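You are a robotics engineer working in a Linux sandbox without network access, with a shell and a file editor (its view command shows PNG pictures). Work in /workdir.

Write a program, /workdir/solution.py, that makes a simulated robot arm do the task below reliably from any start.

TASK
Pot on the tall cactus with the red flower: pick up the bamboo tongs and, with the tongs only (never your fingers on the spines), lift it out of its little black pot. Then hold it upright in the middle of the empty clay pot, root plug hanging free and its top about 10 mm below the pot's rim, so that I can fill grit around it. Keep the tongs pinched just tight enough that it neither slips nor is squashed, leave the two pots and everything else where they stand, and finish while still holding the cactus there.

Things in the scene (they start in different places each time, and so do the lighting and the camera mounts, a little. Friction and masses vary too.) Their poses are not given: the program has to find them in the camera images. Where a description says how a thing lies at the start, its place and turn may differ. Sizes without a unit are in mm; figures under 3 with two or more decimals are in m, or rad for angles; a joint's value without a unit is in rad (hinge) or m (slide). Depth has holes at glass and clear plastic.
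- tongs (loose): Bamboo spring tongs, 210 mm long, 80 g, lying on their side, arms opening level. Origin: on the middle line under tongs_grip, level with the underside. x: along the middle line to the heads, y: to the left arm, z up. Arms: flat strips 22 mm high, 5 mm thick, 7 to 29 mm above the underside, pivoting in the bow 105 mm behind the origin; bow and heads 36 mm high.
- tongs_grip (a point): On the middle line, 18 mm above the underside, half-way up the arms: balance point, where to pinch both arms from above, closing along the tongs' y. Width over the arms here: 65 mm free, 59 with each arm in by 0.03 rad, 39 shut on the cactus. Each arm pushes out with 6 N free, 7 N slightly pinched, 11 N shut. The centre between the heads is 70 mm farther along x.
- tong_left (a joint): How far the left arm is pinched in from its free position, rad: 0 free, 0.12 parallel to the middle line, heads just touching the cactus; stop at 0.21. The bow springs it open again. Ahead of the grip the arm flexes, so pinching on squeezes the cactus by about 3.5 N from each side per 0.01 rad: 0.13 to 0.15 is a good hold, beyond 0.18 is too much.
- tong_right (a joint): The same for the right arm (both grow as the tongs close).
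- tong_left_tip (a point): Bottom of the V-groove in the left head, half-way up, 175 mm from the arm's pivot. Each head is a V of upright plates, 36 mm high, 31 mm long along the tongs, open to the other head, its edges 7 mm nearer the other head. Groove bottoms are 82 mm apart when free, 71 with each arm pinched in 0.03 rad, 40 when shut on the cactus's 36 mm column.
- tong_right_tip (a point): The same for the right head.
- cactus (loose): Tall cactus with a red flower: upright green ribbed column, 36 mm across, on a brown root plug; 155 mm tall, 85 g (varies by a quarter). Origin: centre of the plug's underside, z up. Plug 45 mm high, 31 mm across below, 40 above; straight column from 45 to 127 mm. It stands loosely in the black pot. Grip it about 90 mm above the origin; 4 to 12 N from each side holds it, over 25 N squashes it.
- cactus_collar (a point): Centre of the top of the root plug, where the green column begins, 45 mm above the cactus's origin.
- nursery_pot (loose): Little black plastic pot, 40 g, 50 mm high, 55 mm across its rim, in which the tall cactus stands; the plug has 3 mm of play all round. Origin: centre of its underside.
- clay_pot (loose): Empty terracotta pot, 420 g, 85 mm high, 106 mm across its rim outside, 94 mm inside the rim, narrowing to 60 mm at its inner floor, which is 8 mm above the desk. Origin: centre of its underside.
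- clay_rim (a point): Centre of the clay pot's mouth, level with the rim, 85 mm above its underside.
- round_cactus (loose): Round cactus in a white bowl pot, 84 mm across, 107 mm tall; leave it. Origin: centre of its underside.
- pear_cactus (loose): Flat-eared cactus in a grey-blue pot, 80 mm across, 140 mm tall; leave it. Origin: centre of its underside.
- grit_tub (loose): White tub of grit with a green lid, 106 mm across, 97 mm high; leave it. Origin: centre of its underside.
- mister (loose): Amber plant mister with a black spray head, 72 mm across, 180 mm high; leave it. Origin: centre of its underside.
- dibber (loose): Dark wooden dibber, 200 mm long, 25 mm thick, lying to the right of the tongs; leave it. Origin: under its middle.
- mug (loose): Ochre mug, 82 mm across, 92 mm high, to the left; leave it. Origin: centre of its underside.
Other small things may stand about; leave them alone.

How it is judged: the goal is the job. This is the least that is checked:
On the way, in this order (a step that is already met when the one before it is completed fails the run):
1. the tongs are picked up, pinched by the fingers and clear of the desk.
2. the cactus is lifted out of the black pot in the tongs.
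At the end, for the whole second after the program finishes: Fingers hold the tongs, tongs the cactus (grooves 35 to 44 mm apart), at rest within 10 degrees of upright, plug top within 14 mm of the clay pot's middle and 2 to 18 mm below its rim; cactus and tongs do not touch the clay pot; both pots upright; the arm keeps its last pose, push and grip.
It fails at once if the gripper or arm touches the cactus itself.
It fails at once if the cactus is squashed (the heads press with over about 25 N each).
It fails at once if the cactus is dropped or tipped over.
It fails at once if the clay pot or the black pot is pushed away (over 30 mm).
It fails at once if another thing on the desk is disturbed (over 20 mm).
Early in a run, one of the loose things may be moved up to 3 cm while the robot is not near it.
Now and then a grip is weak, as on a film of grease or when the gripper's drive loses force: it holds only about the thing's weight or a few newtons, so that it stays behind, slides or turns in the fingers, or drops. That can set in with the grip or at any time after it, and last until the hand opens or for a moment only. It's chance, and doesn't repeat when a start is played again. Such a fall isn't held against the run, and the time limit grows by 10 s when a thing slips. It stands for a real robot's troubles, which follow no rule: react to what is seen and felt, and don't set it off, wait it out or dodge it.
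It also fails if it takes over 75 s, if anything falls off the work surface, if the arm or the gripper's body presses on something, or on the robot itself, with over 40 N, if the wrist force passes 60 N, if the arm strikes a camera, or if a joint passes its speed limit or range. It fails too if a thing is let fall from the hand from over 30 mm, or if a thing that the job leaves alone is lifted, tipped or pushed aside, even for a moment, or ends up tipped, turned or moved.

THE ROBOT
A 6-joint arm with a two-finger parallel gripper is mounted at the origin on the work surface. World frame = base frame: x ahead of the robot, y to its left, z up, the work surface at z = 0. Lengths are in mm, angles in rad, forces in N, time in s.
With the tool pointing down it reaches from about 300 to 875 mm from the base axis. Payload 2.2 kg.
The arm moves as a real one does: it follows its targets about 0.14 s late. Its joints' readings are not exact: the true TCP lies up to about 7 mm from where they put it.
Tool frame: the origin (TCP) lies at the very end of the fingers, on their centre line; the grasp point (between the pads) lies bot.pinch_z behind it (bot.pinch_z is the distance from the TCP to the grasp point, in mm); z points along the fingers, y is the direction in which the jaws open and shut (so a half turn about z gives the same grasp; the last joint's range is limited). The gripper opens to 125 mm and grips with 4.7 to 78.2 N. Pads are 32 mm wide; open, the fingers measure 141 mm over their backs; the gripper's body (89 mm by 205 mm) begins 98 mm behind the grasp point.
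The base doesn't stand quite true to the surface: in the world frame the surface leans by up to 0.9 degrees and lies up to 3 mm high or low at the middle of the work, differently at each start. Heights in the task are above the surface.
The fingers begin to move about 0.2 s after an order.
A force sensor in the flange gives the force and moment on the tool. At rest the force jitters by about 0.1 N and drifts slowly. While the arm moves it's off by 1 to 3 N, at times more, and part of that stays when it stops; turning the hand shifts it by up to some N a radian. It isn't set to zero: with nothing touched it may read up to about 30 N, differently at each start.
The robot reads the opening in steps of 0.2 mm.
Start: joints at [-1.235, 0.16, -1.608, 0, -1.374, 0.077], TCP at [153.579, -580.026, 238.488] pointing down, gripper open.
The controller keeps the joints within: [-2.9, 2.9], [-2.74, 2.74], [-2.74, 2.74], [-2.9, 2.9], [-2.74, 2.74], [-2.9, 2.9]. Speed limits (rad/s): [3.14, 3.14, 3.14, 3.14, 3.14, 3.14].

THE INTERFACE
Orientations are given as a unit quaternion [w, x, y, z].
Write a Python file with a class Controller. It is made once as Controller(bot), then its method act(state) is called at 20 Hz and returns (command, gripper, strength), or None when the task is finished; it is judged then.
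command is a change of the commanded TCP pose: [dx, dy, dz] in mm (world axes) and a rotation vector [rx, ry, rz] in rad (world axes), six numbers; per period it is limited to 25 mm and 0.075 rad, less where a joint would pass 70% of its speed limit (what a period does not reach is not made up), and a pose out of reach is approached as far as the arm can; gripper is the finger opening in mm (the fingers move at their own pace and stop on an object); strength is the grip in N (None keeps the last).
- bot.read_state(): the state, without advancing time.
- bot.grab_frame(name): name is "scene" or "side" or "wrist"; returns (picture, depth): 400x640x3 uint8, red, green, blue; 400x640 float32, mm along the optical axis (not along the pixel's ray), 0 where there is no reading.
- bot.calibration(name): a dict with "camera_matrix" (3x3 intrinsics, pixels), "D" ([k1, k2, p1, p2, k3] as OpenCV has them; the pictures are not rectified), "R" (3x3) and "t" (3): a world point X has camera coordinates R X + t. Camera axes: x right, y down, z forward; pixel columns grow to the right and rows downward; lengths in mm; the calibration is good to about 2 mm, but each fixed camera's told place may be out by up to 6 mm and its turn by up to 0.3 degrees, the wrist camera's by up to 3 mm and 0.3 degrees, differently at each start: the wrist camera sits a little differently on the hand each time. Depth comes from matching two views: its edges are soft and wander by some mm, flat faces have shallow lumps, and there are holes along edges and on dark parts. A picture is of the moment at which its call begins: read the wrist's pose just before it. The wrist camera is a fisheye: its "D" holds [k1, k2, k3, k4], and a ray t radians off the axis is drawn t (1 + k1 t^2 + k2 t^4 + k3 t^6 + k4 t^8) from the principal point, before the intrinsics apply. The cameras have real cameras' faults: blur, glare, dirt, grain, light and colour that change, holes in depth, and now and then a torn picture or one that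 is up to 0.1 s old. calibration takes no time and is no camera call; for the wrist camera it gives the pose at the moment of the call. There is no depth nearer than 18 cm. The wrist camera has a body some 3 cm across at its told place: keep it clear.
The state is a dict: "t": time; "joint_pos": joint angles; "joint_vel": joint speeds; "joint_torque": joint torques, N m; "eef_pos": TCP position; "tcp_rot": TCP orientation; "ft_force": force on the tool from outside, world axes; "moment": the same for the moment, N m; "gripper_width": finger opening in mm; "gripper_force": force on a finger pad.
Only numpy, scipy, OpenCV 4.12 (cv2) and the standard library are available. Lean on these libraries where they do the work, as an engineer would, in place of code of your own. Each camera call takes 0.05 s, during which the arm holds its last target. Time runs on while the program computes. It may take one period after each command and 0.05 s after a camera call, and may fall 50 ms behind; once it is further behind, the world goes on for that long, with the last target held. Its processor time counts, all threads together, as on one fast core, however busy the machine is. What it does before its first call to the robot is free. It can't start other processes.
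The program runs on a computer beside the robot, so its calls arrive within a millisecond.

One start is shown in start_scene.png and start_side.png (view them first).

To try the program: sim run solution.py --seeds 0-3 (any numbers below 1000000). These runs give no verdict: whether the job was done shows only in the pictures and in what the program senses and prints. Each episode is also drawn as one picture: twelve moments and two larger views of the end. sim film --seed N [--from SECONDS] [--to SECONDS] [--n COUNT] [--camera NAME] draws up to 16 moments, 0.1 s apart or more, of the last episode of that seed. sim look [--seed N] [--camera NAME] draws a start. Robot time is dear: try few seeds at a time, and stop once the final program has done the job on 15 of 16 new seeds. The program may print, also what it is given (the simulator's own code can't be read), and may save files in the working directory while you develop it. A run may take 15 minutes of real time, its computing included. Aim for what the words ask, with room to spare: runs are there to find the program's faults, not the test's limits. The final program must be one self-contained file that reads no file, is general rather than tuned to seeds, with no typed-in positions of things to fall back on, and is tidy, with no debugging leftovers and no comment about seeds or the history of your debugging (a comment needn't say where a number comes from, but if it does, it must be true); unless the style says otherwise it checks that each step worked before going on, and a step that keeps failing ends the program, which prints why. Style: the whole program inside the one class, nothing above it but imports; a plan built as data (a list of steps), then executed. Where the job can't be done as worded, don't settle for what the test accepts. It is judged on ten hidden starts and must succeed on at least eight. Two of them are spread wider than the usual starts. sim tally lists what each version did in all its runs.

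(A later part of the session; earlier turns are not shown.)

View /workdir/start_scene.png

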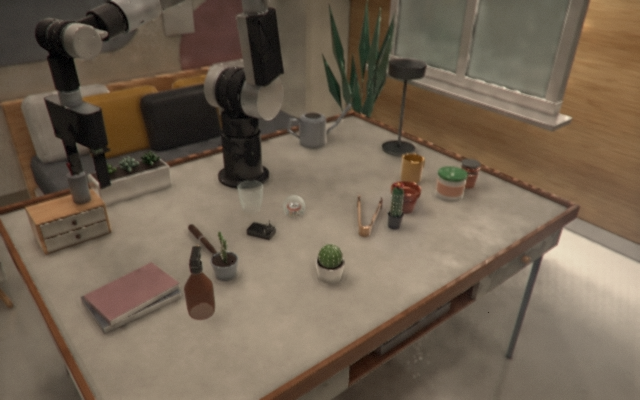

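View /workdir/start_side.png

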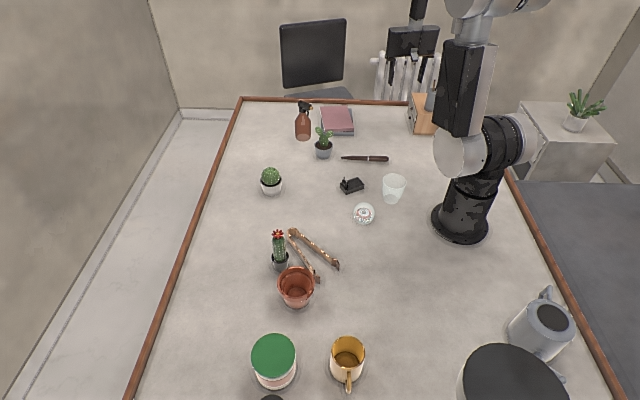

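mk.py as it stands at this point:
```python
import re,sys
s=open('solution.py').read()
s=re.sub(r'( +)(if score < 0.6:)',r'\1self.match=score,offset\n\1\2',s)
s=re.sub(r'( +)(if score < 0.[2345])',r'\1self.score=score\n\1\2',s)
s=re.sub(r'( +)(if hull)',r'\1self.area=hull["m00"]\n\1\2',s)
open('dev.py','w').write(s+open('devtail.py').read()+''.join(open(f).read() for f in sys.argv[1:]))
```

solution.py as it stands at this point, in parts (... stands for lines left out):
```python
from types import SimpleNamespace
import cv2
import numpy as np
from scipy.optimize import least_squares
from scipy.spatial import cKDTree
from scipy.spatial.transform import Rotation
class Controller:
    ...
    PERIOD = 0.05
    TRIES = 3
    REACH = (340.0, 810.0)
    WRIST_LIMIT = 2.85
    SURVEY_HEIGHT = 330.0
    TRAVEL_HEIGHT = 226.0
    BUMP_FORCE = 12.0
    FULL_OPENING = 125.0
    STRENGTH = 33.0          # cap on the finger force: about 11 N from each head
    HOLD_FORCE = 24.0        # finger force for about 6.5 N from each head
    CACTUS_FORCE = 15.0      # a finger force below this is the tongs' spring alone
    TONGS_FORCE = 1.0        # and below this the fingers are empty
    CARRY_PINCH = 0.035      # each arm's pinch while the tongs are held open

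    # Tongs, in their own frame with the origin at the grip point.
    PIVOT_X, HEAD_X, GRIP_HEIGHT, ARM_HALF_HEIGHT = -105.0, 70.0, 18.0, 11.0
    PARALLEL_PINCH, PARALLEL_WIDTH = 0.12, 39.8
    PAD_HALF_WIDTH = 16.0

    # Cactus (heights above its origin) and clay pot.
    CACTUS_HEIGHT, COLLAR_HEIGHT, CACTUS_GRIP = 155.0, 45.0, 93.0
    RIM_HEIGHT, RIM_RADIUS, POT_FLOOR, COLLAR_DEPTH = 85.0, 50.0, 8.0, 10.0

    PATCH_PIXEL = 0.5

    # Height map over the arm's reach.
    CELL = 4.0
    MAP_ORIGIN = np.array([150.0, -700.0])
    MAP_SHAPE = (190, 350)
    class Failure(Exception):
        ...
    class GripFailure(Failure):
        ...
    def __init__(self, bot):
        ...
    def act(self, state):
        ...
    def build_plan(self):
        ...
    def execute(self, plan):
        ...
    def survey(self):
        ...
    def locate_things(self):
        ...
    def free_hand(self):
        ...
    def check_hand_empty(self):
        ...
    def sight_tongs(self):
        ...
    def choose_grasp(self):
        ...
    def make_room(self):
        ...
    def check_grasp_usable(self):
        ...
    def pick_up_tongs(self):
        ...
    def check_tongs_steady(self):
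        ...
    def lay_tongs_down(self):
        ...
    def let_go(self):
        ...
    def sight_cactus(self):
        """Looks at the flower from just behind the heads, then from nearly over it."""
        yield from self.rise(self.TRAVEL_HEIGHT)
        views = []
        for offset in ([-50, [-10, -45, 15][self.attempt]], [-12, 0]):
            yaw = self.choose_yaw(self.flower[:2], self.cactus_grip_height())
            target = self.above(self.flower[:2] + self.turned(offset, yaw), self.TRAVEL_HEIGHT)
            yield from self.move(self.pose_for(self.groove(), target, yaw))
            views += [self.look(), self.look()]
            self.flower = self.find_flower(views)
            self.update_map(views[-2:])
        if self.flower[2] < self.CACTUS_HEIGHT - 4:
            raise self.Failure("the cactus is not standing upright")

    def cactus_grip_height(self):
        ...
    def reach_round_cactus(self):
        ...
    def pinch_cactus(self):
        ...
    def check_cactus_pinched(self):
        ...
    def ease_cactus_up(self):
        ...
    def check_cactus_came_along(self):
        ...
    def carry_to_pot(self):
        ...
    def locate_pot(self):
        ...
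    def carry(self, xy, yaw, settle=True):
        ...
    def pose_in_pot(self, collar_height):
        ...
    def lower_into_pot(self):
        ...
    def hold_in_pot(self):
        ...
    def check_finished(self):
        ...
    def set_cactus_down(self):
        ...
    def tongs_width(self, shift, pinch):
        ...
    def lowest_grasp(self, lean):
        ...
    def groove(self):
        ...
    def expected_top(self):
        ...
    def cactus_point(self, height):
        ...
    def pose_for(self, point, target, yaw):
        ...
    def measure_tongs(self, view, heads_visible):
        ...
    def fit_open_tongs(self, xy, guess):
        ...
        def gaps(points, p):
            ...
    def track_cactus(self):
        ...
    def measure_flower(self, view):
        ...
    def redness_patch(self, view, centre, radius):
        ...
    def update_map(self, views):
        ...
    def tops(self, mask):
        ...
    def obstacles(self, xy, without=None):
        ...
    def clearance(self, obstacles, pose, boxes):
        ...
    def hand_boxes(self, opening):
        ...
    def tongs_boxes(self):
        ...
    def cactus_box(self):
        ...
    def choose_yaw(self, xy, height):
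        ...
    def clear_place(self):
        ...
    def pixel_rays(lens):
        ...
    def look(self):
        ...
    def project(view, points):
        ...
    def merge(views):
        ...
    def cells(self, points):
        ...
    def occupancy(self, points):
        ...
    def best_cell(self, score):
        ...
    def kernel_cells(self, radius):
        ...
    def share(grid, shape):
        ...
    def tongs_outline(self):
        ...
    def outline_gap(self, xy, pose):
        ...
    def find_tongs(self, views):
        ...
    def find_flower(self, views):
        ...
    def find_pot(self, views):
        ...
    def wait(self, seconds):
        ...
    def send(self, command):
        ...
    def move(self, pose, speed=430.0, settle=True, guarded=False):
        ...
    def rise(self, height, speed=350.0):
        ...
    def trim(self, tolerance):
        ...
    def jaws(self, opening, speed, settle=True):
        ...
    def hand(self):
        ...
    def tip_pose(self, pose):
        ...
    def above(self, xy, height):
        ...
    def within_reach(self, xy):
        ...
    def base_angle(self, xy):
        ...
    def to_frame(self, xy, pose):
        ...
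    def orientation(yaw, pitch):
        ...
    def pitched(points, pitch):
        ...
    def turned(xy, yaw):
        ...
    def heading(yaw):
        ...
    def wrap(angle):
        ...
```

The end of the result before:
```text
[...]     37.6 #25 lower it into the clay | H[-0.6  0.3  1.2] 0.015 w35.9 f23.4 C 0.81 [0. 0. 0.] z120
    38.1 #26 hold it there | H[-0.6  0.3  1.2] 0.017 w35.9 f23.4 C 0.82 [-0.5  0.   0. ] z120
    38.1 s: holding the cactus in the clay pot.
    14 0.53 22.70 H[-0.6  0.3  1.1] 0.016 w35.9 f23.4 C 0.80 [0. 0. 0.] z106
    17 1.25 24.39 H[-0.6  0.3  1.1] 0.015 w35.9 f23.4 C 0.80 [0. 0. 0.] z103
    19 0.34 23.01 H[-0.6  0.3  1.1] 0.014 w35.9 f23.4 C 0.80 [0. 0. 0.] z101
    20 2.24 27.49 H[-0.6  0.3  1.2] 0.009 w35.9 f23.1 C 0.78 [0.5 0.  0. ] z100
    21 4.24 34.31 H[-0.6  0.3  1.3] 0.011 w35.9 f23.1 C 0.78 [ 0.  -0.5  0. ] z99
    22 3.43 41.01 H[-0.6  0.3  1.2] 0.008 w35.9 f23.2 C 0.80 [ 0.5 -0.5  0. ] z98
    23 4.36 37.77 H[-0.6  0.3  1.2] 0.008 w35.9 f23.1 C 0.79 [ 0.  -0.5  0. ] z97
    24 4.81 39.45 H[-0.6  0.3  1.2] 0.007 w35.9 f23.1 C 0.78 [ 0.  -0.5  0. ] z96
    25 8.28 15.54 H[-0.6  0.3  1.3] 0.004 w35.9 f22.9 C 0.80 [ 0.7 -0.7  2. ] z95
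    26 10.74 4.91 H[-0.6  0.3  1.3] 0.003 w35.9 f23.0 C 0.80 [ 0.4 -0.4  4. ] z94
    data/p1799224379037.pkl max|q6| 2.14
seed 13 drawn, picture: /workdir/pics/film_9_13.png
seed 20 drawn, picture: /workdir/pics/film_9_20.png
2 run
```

```bash
cd /workdir; python3 - <<'E'
s=open('solution.py').read()
s=s.replace('''    CACTUS_HEIGHT, COLLAR_HEIGHT, CACTUS_GRIP = 155.0, 45.0, 93.0
''','''    FLOWER_HEIGHT = 157.0    # the top of the flower as depth pictures show it
    COLLAR_HEIGHT, CACTUS_GRIP = 45.0, 93.0
''').replace('CACTUS_HEIGHT','FLOWER_HEIGHT').replace("self.FLOWER_HEIGHT - 4:","self.FLOWER_HEIGHT - 5:").replace("self.FLOWER_HEIGHT + 17])","self.FLOWER_HEIGHT + 15])").replace("self.FLOWER_HEIGHT) < 17","self.FLOWER_HEIGHT) < 15")
open('solution.py','w').write(s)
E
python3 mk.py; sim run dev.py --seeds 5-10
```

```text
seed 5: ran (31.02 s, 1.52 s of it while the program computed)
  peaks (forces smoothed over 0.04 s; joint_speed as a share of its limit): {'wrist_N': 3.54, 'joint_speed': 0.61}
  printed:
    6.1 #4 survey the desk | T[ 524.5 -113.5] 2.28 s0.85 F[ 510.3 -420.6  160.1] s0.59 a694 P[ 672.6 -169.1] s0.85
    6.1 #4 free the hand | 
    10.2 #8 sight the tongs | T[496.9 -99.6] 2.28 s0.78 T[495.9 -99.5] 2.28 s0.77 G sh0 lean0.00 flip0.0 room44
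    10.2 #8 make room for the gras | 
    14.1 #9 pick up the tongs | H[-1.  -0.2  1. ] -0.033 w60.5 f6.1
    19.4 #14 sight the cactus | yaw-0.57 F[ 512.  -420.6  160.7] s0.69 a800 yaw-0.57 F[ 511.8 -420.7  160.5] s0.73 a846 H[-1.3 -0.1  1. ] -0.029 w60.5 f6.1
    21.3 #15 reach round the cactus | H[-1.1 -0.2  0.8] -0.027 w60.5 f6.1
    23.1 #16 pinch the cactus | H[-1.1 -0.2  0.8] -0.028 w35.9 f23.3
    23.8 #17 ease the cactus up | H[-1.1 -0.2  1.1] -0.025 w35.9 f22.6 C 0.99 [-0.5  0.   0. ] z106
    26.6 #19 carry it to the clay p | yaw-0.57 H[-1.1 -0.2  1. ] -0.027 w35.9 f22.6 C 0.98 [-0.5  0.   0. ] z207 P[ 673.8 -170.6] s0.89
    28.5 #20 lower it into the clay | H[-1.  -0.2  0.8] -0.026 w35.9 f22.6 C 0.88 [-0.5  0.   0. ] z118
    29.5 #21 hold it there | H[-1.1 -0.2  0.8] -0.031 w35.9 f22.6 C 0.89 [0. 0. 0.] z119
    29.5 s: holding the cactus in the clay pot.
    data/p1799224453774.pkl max|q6| 2.41
seed 6: ran (30.97 s, 1.47 s of it while the program computed)
  peaks (forces smoothed over 0.04 s; joint_speed as a share of its limit): {'wrist_N': 3.09, 'joint_speed': 0.53}
  printed:
    6.0 #4 survey the desk | T[483.9  21.9] 2.42 s0.52 F[589.8 392.9 159.9] s0.64 a802 P[ 602.4 -133.9] s0.76
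    6.0 #4 free the hand | 
    10.1 #8 sight the tongs | T[510.2  17.2] 2.41 s0.74 T[509.2  17.3] 2.42 s0.76 G sh0 lean0.00 flip0.0 room31
    10.1 #8 make room for the gras | 
    13.9 #9 pick up the tongs | H[-0.5 -0.3  0.7] -0.019 w60.5 f6.2
    17.7 #14 sight the cactus | yaw2.42 F[591.4 393.9 160.2] s0.73 a792 yaw2.42 F[591.3 394.3 160.3] s0.77 a839 H[-0.8 -0.2  0.7] -0.029 w60.5 f6.2
    19.6 #15 reach round the cactus | H[-0.8 -0.3  0.7] -0.023 w60.5 f6.2
    21.4 #16 pinch the cactus | H[-0.8 -0.3  0.8] -0.017 w35.9 f23.6
    22.2 #17 ease the cactus up | H[-0.8 -0.3  0.7] -0.017 w35.9 f23.0 C 0.99 [0.5 0.  0. ] z108
    27.1 #19 carry it to the clay p | yaw2.27 H[-0.8 -0.3  0.8] -0.012 w35.9 f23.0 C 0.99 [0.5 0.  0. ] z268 P[ 605.3 -135.6] s0.89
    28.9 #20 lower it into the clay | H[-0.8 -0.3  0.8] -0.014 w35.9 f23.0 C 0.89 [0.5 0.  0. ] z126
    29.4 #21 hold it there | H[-0.8 -0.3  0.8] -0.012 w35.9 f23.0 C 0.88 [0. 0. 0.] z125
    29.4 s: holding the cactus in the clay pot.
    data/p1799224452828.pkl max|q6| 2.53
seed 7: ran (30.17 s, 1.47 s of it while the program computed)
  peaks (forces smoothed over 0.04 s; joint_speed as a share of its limit): {'wrist_N': 3.12, 'joint_speed': 0.58}
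  printed:
    6.0 #4 survey the desk | T[580.7 -85.5] 2.41 s0.70 F[474.3 427.1 160.7] s0.72 a898 P[706.3 -32.2] s0.72
    6.0 #4 free the hand | 
    10.2 #8 sight the tongs | T[570.2 -98.1] 2.41 s0.67 T[569.  -97.5] 2.41 s0.72 G sh0 lean0.00 flip0.0 room24
    10.2 #8 make room for the gras | 
    14.1 #9 pick up the tongs | H[-1.2  1.1  0.8] -0.018 w60.5 f6.2
    17.8 #14 sight the cactus | yaw2.26 F[476.8 424.8 160.5] s0.73 a812 yaw2.26 F[477.2 424.7 160.5] s0.77 a854 H[-1.7  1.1  0.9] -0.019 w60.5 f6.2
    19.7 #15 reach round the cactus | H[-1.3  1.2  1. ] -0.014 w60.5 f6.2
    21.5 #16 pinch the cactus | H[-1.3  1.2  0.9] -0.014 w35.9 f23.6
    22.2 #17 ease the cactus up | H[-1.3  1.2  1.1] -0.009 w35.9 f23.4 C 0.99 [0. 0. 0.] z107
    26.3 #19 carry it to the clay p | yaw1.81 H[-1.3  1.2  1.1] -0.008 w35.9 f23.4 C 0.98 [0. 0. 0.] z222 P[708.  -35.3] s0.91
    28.1 #20 lower it into the clay | H[-1.3  1.2  1.1] -0.009 w35.9 f23.4 C 0.87 [0. 0. 0.] z121
    28.6 #21 hold it there | H[-1.3  1.2  1.1] -0.009 w35.9 f23.4 C 0.87 [0. 0. 0.] z121
    28.6 s: holding the cactus in the clay pot.
    data/p1799224452912.pkl max|q6| 2.50
seed 8: ran (28.36 s, 1.46 s of it while the program computed)
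  peaks (forces smoothed over 0.04 s; joint_speed as a share of its limit): {'wrist_N': 3.5, 'joint_speed': 0.63}
  printed:
    6.1 #4 survey the desk | T[515.2 -50.5] 1.79 s0.49 F[371.4 277.4 160.4] s0.65 a854 P[651.2 -44.5] s0.79
    6.1 #4 free the hand | 
    9.6 #8 sight the tongs | T[517.1 -51.7] 1.79 s0.77 T[516.1 -51.7] 1.79 s0.80 G sh0 lean0.00 flip0.0 room12
    9.6 #8 make room for the gras | 
    13.4 #9 pick up the tongs | H[-1.3  1.1  0.8] -0.011 w60.5 f6.2
    16.4 #14 sight the cactus | yaw1.79 F[372.9 276.3 160.4] s0.65 a826 yaw1.79 F[373.2 276.1 160.4] s0.72 a849 H[-1.3  1.2  0.8] -0.005 w60.5 f6.2
    18.4 #15 reach round the cactus | H[-1.1  1.3  0.9] -0.011 w60.5 f6.2
    20.1 #16 pinch the cactus | H[-1.1  1.3  1.1] -0.001 w35.9 f23.8
    20.9 #17 ease the cactus up | H[-1.1  1.3  1.1] 0.004 w35.9 f23.6 C 0.98 [-0.5  0.   0. ] z107
    24.5 #19 carry it to the clay p | yaw1.79 H[-1.1  1.3  0.8] -0.003 w35.9 f23.6 C 0.95 [0.5 0.  0. ] z209 P[653.4 -46.6] s0.88
    26.3 #20 lower it into the clay | H[-1.1  1.3  0.8] -0.002 w35.9 f23.6 C 0.86 [0. 0. 0.] z121
    26.9 #21 hold it there | H[-1.1  1.3  0.8] 0.002 w35.9 f23.6 C 0.86 [0. 0. 0.] z121
    26.9 s: holding the cactus in the clay pot.
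    data/p1799224449325.pkl max|q6| 1.99
seed 9: ran (42.11 s, 2.21 s of it while the program computed)
  peaks (forces smoothed over 0.04 s; joint_speed as a share of its limit): {'wrist_N': 3.07, 'joint_speed': 0.48}
  printed:
    6.0 #4 survey the desk | T[529.9 113.5] 2.68 s0.81 F[628.1 170.9 159.9] s0.67 a772 P[ 633.7 -210. ] s0.78
    6.0 #4 free the hand | 
    10.5 #8 sight the tongs | T[530.  115.5] 2.68 s0.74 T[529.4 115.4] 2.68 s0.77 G sh0 lean0.26 flip0.0 room25
    22.6 #13 make room for the gras | T[456.5 122.1] 1.93 s0.72 T[456.  121.4] 1.92 s0.74 G sh0 lean0.00 flip0.0 room56
    26.4 #14 pick up the tongs | H[-0.8 -0.7  1.2] -0.011 w60.5 f6.2
    29.9 #19 sight the cactus | yaw1.92 F[629.6 172.8 160.6] s0.72 a826 yaw1.92 F[629.7 172.5 160.5] s0.75 a849 H[-0.7 -0.6  1.1] -0.012 w60.5 f6.2
    31.8 #20 reach round the cactus | H[-1.1 -0.7  1.1] -0.013 w60.5 f6.2
    33.6 #21 pinch the cactus | H[-1.  -0.7  1.3] -0.000 w35.9 f23.5
    34.3 #22 ease the cactus up | H[-1.  -0.7  1.2] 0.001 w35.9 f23.4 C 1.00 [0. 0. 0.] z107
    37.7 #24 carry it to the clay p | yaw1.92 H[-1.  -0.7  1.2] -0.005 w35.9 f23.4 C 0.99 [0.5 0.  0. ] z200 P[ 636.5 -209.5] s0.87
    39.6 #25 lower it into the clay | H[-1.  -0.7  1.1] -0.006 w35.9 f23.4 C 0.89 [0.5 0.  0. ] z124
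    40.6 #26 hold it there | H[-1.  -0.7  1.2] -0.000 w35.9 f23.4 C 0.88 [0.5 0.  0. ] z124
    40.6 s: holding the cactus in the clay pot.
    data/p1799224503161.pkl max|q6| 2.38
seed 10: ran (27.93 s, 1.53 s of it while the program computed)
  peaks (forces smoothed over 0.04 s; joint_speed as a share of its limit): {'wrist_N': 3.04, 'joint_speed': 0.57}
  printed:
    5.5 #4 survey the desk | T[477.3  73.3] 1.89 s0.78 F[ 620.1 -146.2  160.5] s0.72 a811 P[558.9 282.4] s0.84
    5.5 #4 free the hand | 
    9.0 #8 sight the tongs | T[485.1  47.4] 1.89 s0.83 T[484.3  47.3] 1.88 s0.80 G sh0 lean0.00 flip0.0 room43
    9.0 #8 make room for the gras | 
    13.0 #9 pick up the tongs | H[-0.9  1.9  0.2] -0.015 w60.5 f6.3
    16.3 #14 sight the cactus | yaw1.88 F[ 619.1 -153.5  160.7] s0.77 a797 yaw1.88 F[ 619.1 -153.4  160.8] s0.77 a831 H[-0.9  1.9 -0.1] -0.028 w60.5 f6.3
    18.2 #15 reach round the cactus | H[-0.6  1.9  0.2] -0.018 w60.5 f6.3
    20.0 #16 pinch the cactus | H[-0.6  1.9  0.3] -0.006 w35.9 f23.6
    20.7 #17 ease the cactus up | H[-0.6  1.9  0.3] 0.001 w35.9 f22.9 C 0.99 [0.5 0.  0. ] z110
    23.7 #19 carry it to the clay p | yaw1.43 H[-0.6  1.9  0.2] -0.003 w35.9 f22.9 C 0.98 [0.5 0.  0. ] z201 P[558.8 279.1] s0.88
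    25.9 #20 lower it into the clay | H[-0.6  1.9  0.3] -0.002 w35.9 f22.9 C 0.83 [0.5 0.  0. ] z121
    26.4 #21 hold it there | H[-0.6  1.9  0.2] -0.001 w35.9 f22.9 C 0.82 [0. 0. 0.] z121
    26.4 s: holding the cactus in the clay pot.
    data/p1799224490361.pkl max|q6| 2.18
seed 5 drawn, picture: /workdir/pics/film_15_5.png
seed 6 drawn, picture: /workdir/pics/film_15_6.png
seed 7 drawn, picture: /workdir/pics/film_15_7.png
seed 8 drawn, picture: /workdir/pics/film_15_8.png
seed 9 drawn, picture: /workdir/pics/film_15_9.png
seed 10 drawn, picture: /workdir/pics/film_15_10.png
6 run
```

```bash
cd /workdir; cat > inj.py <<'E'

Dev=Controller
class Controller(Dev):
    MODE='@'
    t0=None; over=False
    def act(s,st):
        r=super().act(st)
        if r is None or s.over: return r
        tag={'A':'ease the cactus up','B':'hold it there','D':'sight the cactus','E':'reach round the cactus'}.get(s.MODE)
        if s.bot.tag==tag and s.t0 is None: s.t0=st['t']
        if s.t0 is None: return r
        dt=st['t']-s.t0
        if s.MODE=='A':
            if s.opening>75: s.over=True
            return r[0],r[1],(4.7 if dt>.15 else r[2])
        if s.MODE=='B': return r[0],r[1],(4.7 if dt<.4 else r[2])
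        if s.MODE=='D': return r[0],(80 if 1.1<dt<1.6 else r[1]),r[2]
        if s.MODE=='E': return r[0],(80 if 1.3<dt<1.8 else r[1]),r[2]
    def check_finished(s):
        if s.MODE=='C' and not s.over:
            s.over=True; raise s.GripFailure('injected')
        super().check_finished()
E
for m in A:11 B:12 C:14 D:15 E:16; do sed "s/MODE='@'/MODE='${m%:*}'/" inj.py > i.py; python3 mk.py i.py; echo == $m; sim run dev.py --seeds ${m#*:} | cut -c1-200; done
```

```text
== A:11
seed 11: ran (48.81 s, 2.26 s of it while the program computed)
  peaks (forces smoothed over 0.04 s; joint_speed as a share of its limit): {'wrist_N': 3.22, 'joint_speed': 0.61}
  printed:
    6.0 #4 survey the desk | T[ 456.5 -105.2] 2.29 s0.77 F[430.8 256.1 160.5] s0.68 a849 P[564.5  33.7] s0.83
    6.0 #4 free the hand | 
    10.0 #8 sight the tongs | T[454.3 -82.9] 2.30 s0.80 T[453.6 -82.6] 2.30 s0.81 G sh0 lean0.00 flip0.0 room28
    10.0 #8 make room for the gras | 
    13.9 #9 pick up the tongs | H[-1.6 -0.5  1.2] -0.010 w60.5 f6.3
    17.1 #14 sight the cactus | yaw2.60 F[435.7 257.9 160.6] s0.70 a780 yaw2.60 F[435.5 258.  160.7] s0.75 a816 H[-1.7 -0.4  1.2] -0.008 w60.5 f6.3
    19.0 #15 reach round the cactus | H[-1.5 -0.5  1.3] -0.008 w60.5 f6.3
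    20.7 #16 pinch the cactus | H[-1.5 -0.5  1.6] -0.002 w36.1 f23.7
    21.0 s, ease the cactus up: the finger force fell to 5.5 N
    28.2 #17 free the hand | H[-1.4 -0.5 -2.3] -0.039 w67.1 f4.7
    30.4 #21 sight the tongs | T[612.8 235.3] 2.00 s0.83 T[612.1 235.2] 2.00 s0.78 G sh0 lean0.00 flip0.0 room47
    30.4 #21 make room for the gras | 
    34.2 #22 pick up the tongs | H[-0.8 -0.5  0.9] -0.000 w60.5 f6.3
    37.2 #27 sight the cactus | yaw1.55 F[434.7 258.6 160.7] s0.72 a850 yaw1.55 F[434.7 258.5 160.6] s0.75 a859 H[-0.8 -0.5  1.2] 0.000 w60.5 f6.3
    39.1 #28 reach round the cactus | H[-0.6 -0.5  1.1] 0.000 w60.5 f6.3
    40.8 #29 pinch the cactus | H[-0.6 -0.5  1.2] 0.010 w36.1 f23.8
    41.6 #30 ease the cactus up | H[-0.6 -0.5  1.2] 0.009 w36.1 f23.6 C 0.99 [0. 0. 0.] z106
    44.4 #32 carry it to the clay p | yaw1.25 H[-0.6 -0.5  1.2] 0.010 w36.1 f23.6 C 0.97 [0. 0. 0.] z208 P[567.7  32.5] s0.94
    46.3 #33 lower it into the clay | H[-0.6 -0.5  1.1] 0.015 w36.1 f23.6 C 0.91 [-0.5  0.   0. ] z119
    47.3 #34 hold it there | H[-0.6 -0.5  1.1] 0.012 w36.1 f23.6 C 0.92 [0. 0. 0.] z119
    47.3 s: holding the cactus in the clay pot.
    data/p1799224591034.pkl max|q6| 2.42
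seed 11 drawn, picture: /workdir/pics/film_16_11.png
1 run
== B:12
seed 12: ran (54.71 s, 2.56 s of it while the program computed)
  peaks (forces smoothed over 0.04 s; joint_speed as a share of its limit): {'wrist_N': 3.46, 'joint_speed': 0.54}
  printed:
    6.0 #4 survey the desk | T[565.5  73. ] 2.50 s0.83 F[545.5 408.  160.1] s0.65 a794 P[595.8 261.1] s0.85
    6.0 #4 free the hand | 
    10.3 #8 sight the tongs | T[561.8  73.2] 2.50 s0.79 T[560.9  73.1] 2.50 s0.79 G sh0 lean0.00 flip0.0 room40
    10.3 #8 make room for the gras | 
    14.1 #9 pick up the tongs | H[-1.6  0.6  1.1] 0.002 w60.5 f6.2
    18.0 #14 sight the cactus | yaw0.85 F[547.4 407.7 160.3] s0.75 a819 yaw0.85 F[547.3 407.7 160.4] s0.78 a839 H[-1.4  0.5  1.1] -0.002 w60.5 f6.2
    19.9 #15 reach round the cactus | H[-1.4  0.8  1. ] -0.002 w60.5 f6.2
    21.7 #16 pinch the cactus | H[-1.4  0.8  0.9] 0.005 w35.9 f23.5
    22.5 #17 ease the cactus up | H[-1.4  0.8  1.1] 0.007 w35.9 f23.2 C 0.99 [0. 0. 0.] z106
    24.8 #19 carry it to the clay p | yaw0.85 H[-1.4  0.8  1.2] 0.010 w35.9 f23.2 C 0.98 [0. 0. 0.] z198 P[595.7 261.2] s0.90
    26.9 #20 lower it into the clay | H[-1.4  0.8  1.1] 0.002 w35.9 f23.2 C 0.84 [0.5 0.  0. ] z118
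    27.1 s, hold it there: the finger force fell to 5.6 N
    34.5 #21 free the hand | H[-1.3  0.8 -2.6] -0.034 w60.5 f6.2
    36.8 #25 sight the tongs | T[471.6  99.3] 1.88 s0.82 T[471.   98.9] 1.88 s0.81 G sh0 lean0.00 flip0.0 room53
    36.8 #25 make room for the gras | 
    40.5 #26 pick up the tongs | H[-1.1  0.7  1.2] 0.006 w60.5 f6.2
    44.0 #31 sight the cactus | yaw1.88 F[594.5 264.5 164.5] s0.77 a813 yaw1.88 F[594.8 264.5 164.4] s0.80 a845 H[-1.3  0.6  1.1] 0.003 w60.5 f6.2
    45.8 #32 reach round the cactus | H[-0.9  0.8  1. ] 0.002 w60.5 f6.2
    47.6 #33 pinch the cactus | H[-0.9  0.8  1.2] 0.012 w35.9 f23.6
    48.4 #34 ease the cactus up | H[-0.9  0.8  1.3] 0.014 w35.9 f23.3 C 0.96 [0. 0. 0.] z117
    50.3 #36 carry it to the clay p | yaw1.88 H[-0.9  0.8  1.2] 0.009 w35.9 f23.3 C 0.82 [ 0.1 -0.  -4. ] z216 P[595.  260.7] s0.90
    52.2 #37 lower it into the clay | H[-0.9  0.8  1.1] 0.015 w35.9 f23.3 C 0.95 [0. 0. 0.] z129
    53.2 #38 hold it there | H[-0.9  0.8  1.2] 0.010 w35.9 f23.3 C 0.94 [0. 0. 0.] z129
    53.2 s: holding the cactus in the clay pot.
    data/p1799224669626.pkl max|q6| 2.29
seed 12 drawn, picture: /workdir/pics/film_17_12.png
1 run
== C:14
seed 14: ran (52.37 s, 2.52 s of it while the program computed)
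  peaks (forces smoothed over 0.04 s; joint_speed as a share of its limit): {'wrist_N': 3.47, 'joint_speed': 0.6}
  printed:
    5.5 #4 survey the desk | T[607.3  56.1] 1.77 s0.54 F[ 648.2 -107.5  160.5] s0.69 a817 P[371.3 293.5] s0.83
    5.5 #4 free the hand | 
    8.9 #8 sight the tongs | T[609.9  55.7] 1.78 s0.70 T[609.3  55. ] 1.78 s0.71 G sh-10 lean0.00 flip0.0 room20
    8.9 #8 make room for the gras | 
    12.8 #9 pick up the tongs | H[10.2 -0.2 -0.2] 0.007 w58.7 f6.8
    15.9 #14 sight the cactus | yaw1.78 F[ 649.8 -110.4  160.6] s0.78 a807 yaw1.78 F[ 650.2 -110.4  160.6] s0.79 a846 H[10.2 -0.1 -0. ] 0.005 w58.7 f6.8
    17.8 #15 reach round the cactus | H[10.4 -0.2  0.1] 0.003 w58.7 f6.8
    19.1 #16 pinch the cactus | H[10.4 -0.2 -0.1] 0.012 w36.7 f23.4
    19.9 #17 ease the cactus up | H[10.4 -0.2 -0.2] 0.010 w36.7 f23.4 C 0.99 [0.5 0.  0. ] z108
    23.1 #19 carry it to the clay p | yaw1.78 H[10.4 -0.2  0.1] 0.009 w36.7 f23.4 C 0.96 [0.5 0.  0. ] z204 P[372.4 292.7] s0.84
    25.2 #20 lower it into the clay | H[10.4 -0.2  0.1] 0.016 w36.7 f23.4 C 0.86 [0. 0. 0.] z121
    25.7 #20 hold it there | 
    25.7 s, hold it there: injected
    33.4 #21 free the hand | H[10.4 -0.2  0.1] 0.005 w58.7 f6.8
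    35.6 #25 sight the tongs | T[466.9 109.4] 1.91 s0.79 T[466.4 109.1] 1.90 s0.76 G sh0 lean0.00 flip0.0 room88
    35.6 #25 make room for the gras | 
    39.4 #26 pick up the tongs | H[-0.1 -0.3  0.2] 0.004 w60.5 f6.2
    42.1 #31 sight the cactus | yaw1.90 F[370.6 293.7 164.5] s0.73 a810 yaw1.90 F[371.2 293.9 164.6] s0.79 a871 H[-0.2 -0.4  0.3] -0.000 w60.5 f6.2
    44.0 #32 reach round the cactus | H[-0.1 -0.3  0.2] -0.001 w60.5 f6.2
    45.8 #33 pinch the cactus | H[-0.1 -0.3  0.2] 0.009 w35.9 f24.3
    46.5 #34 ease the cactus up | H[-0.1 -0.3  0.2] 0.009 w35.9 f24.0 C 0.99 [0. 0. 0.] z118
    48.4 #36 carry it to the clay p | yaw1.90 H[-0.1 -0.3  0.4] 0.014 w35.9 f24.0 C 0.89 [0. 0. 0.] z215 P[372.6 293. ] s0.94
    50.3 #37 lower it into the clay | H[-0.1 -0.3  0.2] 0.013 w35.9 f24.0 C 0.98 [0. 0. 0.] z127
    50.8 #38 hold it there | H[-0.1 -0.3  0.3] 0.012 w35.9 f24.0 C 0.98 [0. 0. 0.] z128
    50.8 s: holding the cactus in the clay pot.
    data/p1799224747405.pkl max|q6| 2.05
seed 14 drawn, picture: /workdir/pics/film_18_14.png
1 run
== D:15
seed 15: ran (51.23 s, 3.02 s of it while the program computed)
  peaks (forces smoothed over 0.04 s; joint_speed as a share of its limit): {'wrist_N': 4.27, 'joint_speed': 0.46}
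  printed:
    6.1 #4 survey the desk | T[536.5 203.8] 2.58 s0.76 F[ 587.2 -207.5  160.5] s0.68 a761 P[650.9 272.2] s0.74
    6.1 #4 free the hand | 
    10.3 #8 sight the tongs | T[558.9 211.2] 2.59 s0.83 T[557.6 211.3] 2.59 s0.82 G sh10 lean0.26 flip0.0 room10
    22.3 #13 make room for the gras | T[457.5 200.6] 2.09 s0.80 T[456.4 201.1] 2.09 s0.80 G sh0 lean0.00 flip0.0 room55
    26.1 #14 pick up the tongs | H[-0.9  2.9  0.8] -0.011 w60.5 f6.2
    27.6 s, sight the cactus: the finger force fell to 0.0 N
    28.6 #14 free the hand | yaw2.09
    30.9 #18 sight the tongs | T[489.7 105.7] 2.16 s0.82 T[488.8 105.7] 2.16 s0.81 G sh0 lean0.00 flip0.0 room75
    30.9 #18 make room for the gras | 
    34.8 #19 pick up the tongs | H[-0.9  2.8  0.8] -0.012 w60.5 f6.2
    39.5 #24 sight the cactus | yaw2.16 F[ 585.5 -215.4  160.5] s0.70 a826 yaw2.16 F[ 585.4 -215.3  160.4] s0.79 a852 H[-0.9  2.9  0.8] -0.010 w60.5 f6.2
    41.4 #25 reach round the cactus | H[-0.6  2.8  0.8] -0.013 w60.5 f6.2
    43.2 #26 pinch the cactus | H[-0.6  2.8  0.9] -0.006 w35.9 f23.6
    43.9 #27 ease the cactus up | H[-0.6  2.8  1. ] -0.002 w35.9 f23.1 C 0.99 [0. 0. 0.] z109
    47.3 #29 carry it to the clay p | yaw2.16 H[-0.6  2.8  0.8] -0.002 w35.9 f23.1 C 0.91 [0. 0. 0.] z197 P[652.3 267.2] s0.88
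    49.2 #30 lower it into the clay | H[-0.6  2.8  0.9] -0.001 w35.9 f23.1 C 0.87 [0. 0. 0.] z122
    49.7 #31 hold it there | H[-0.6  2.8  0.9] -0.001 w35.9 f23.1 C 0.87 [0. 0. 0.] z122
    49.7 s: holding the cactus in the clay pot.
    data/p1799224819833.pkl max|q6| 2.51
seed 15 drawn, picture: /workdir/pics/film_19_15.png
1 run
== E:16
seed 16: ran (41.16 s, 2.16 s of it while the program computed)
  peaks (forces smoothed over 0.04 s; joint_speed as a share of its limit): {'wrist_N': 3.06, 'joint_speed': 0.56}
  printed:
    6.0 #4 survey the desk | T[523.8  56.8] 2.02 s0.75 F[486.5 272.9 160.3] s0.69 a749 P[ 375.8 -278.8] s0.79
    6.0 #4 free the hand | 
    9.7 #8 sight the tongs | T[527.8  54.2] 2.03 s0.84 T[526.8  54.7] 2.03 s0.84 G sh0 lean0.00 flip0.0 room16
    9.7 #8 make room for the gras | 
    13.4 #9 pick up the tongs | H[-1.1  0.7  1.2] -0.005 w60.5 f6.3
    16.2 #14 sight the cactus | yaw1.73 F[489.3 273.  160.5] s0.75 a830 yaw1.73 F[489.6 272.2 160.6] s0.79 a838 H[-1.1  0.8  1.3] -0.004 w60.5 f6.3
    17.7 s, reach round the cactus: the finger force fell to 0.0 N
    19.8 #14 free the hand | 
    22.0 #18 sight the tongs | T[500.2 202.8] 1.72 s0.73 T[499.7 202.3] 1.72 s0.77 G sh-10 lean0.00 flip0.0 room17
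    22.0 #18 make room for the gras | 
    25.9 #19 pick up the tongs | H[10.   0.   1.1] 0.009 w58.7 f6.8
    28.4 #24 sight the cactus | yaw1.72 F[488.9 272.6 160.6] s0.72 a823 yaw1.72 F[489.1 272.7 160.6] s0.78 a853 H[9.8 0.9 1.1] 0.008 w58.7 f6.8
    30.3 #25 reach round the cactus | H[9.8 1.  1.2] 0.003 w58.7 f6.8
    31.6 #26 pinch the cactus | H[9.8 1.  1.1] 0.009 w37.0 f23.9
    32.4 #27 ease the cactus up | H[9.8 1.  1. ] 0.013 w36.7 f23.4 C 0.99 [-0.5  0.   0. ] z106
    36.7 #29 carry it to the clay p | yaw1.72 H[9.8 1.  1.1] 0.013 w36.7 f23.4 C 0.95 [-0.5  0.   0. ] z212 P[ 378.  -282.3] s0.69
    38.7 #30 lower it into the clay | H[9.8 1.  1.1] 0.015 w36.7 f23.4 C 0.90 [-0.5  0.   0. ] z121
    39.6 #31 hold it there | H[9.8 1.  1.1] 0.015 w36.7 f23.4 C 0.91 [-0.5  0.   0. ] z120
    39.6 s: holding the cactus in the clay pot.
    data/p1799224884070.pkl max|q6| 2.47
seed 16 drawn, picture: /workdir/pics/film_20_16.png
1 run
```

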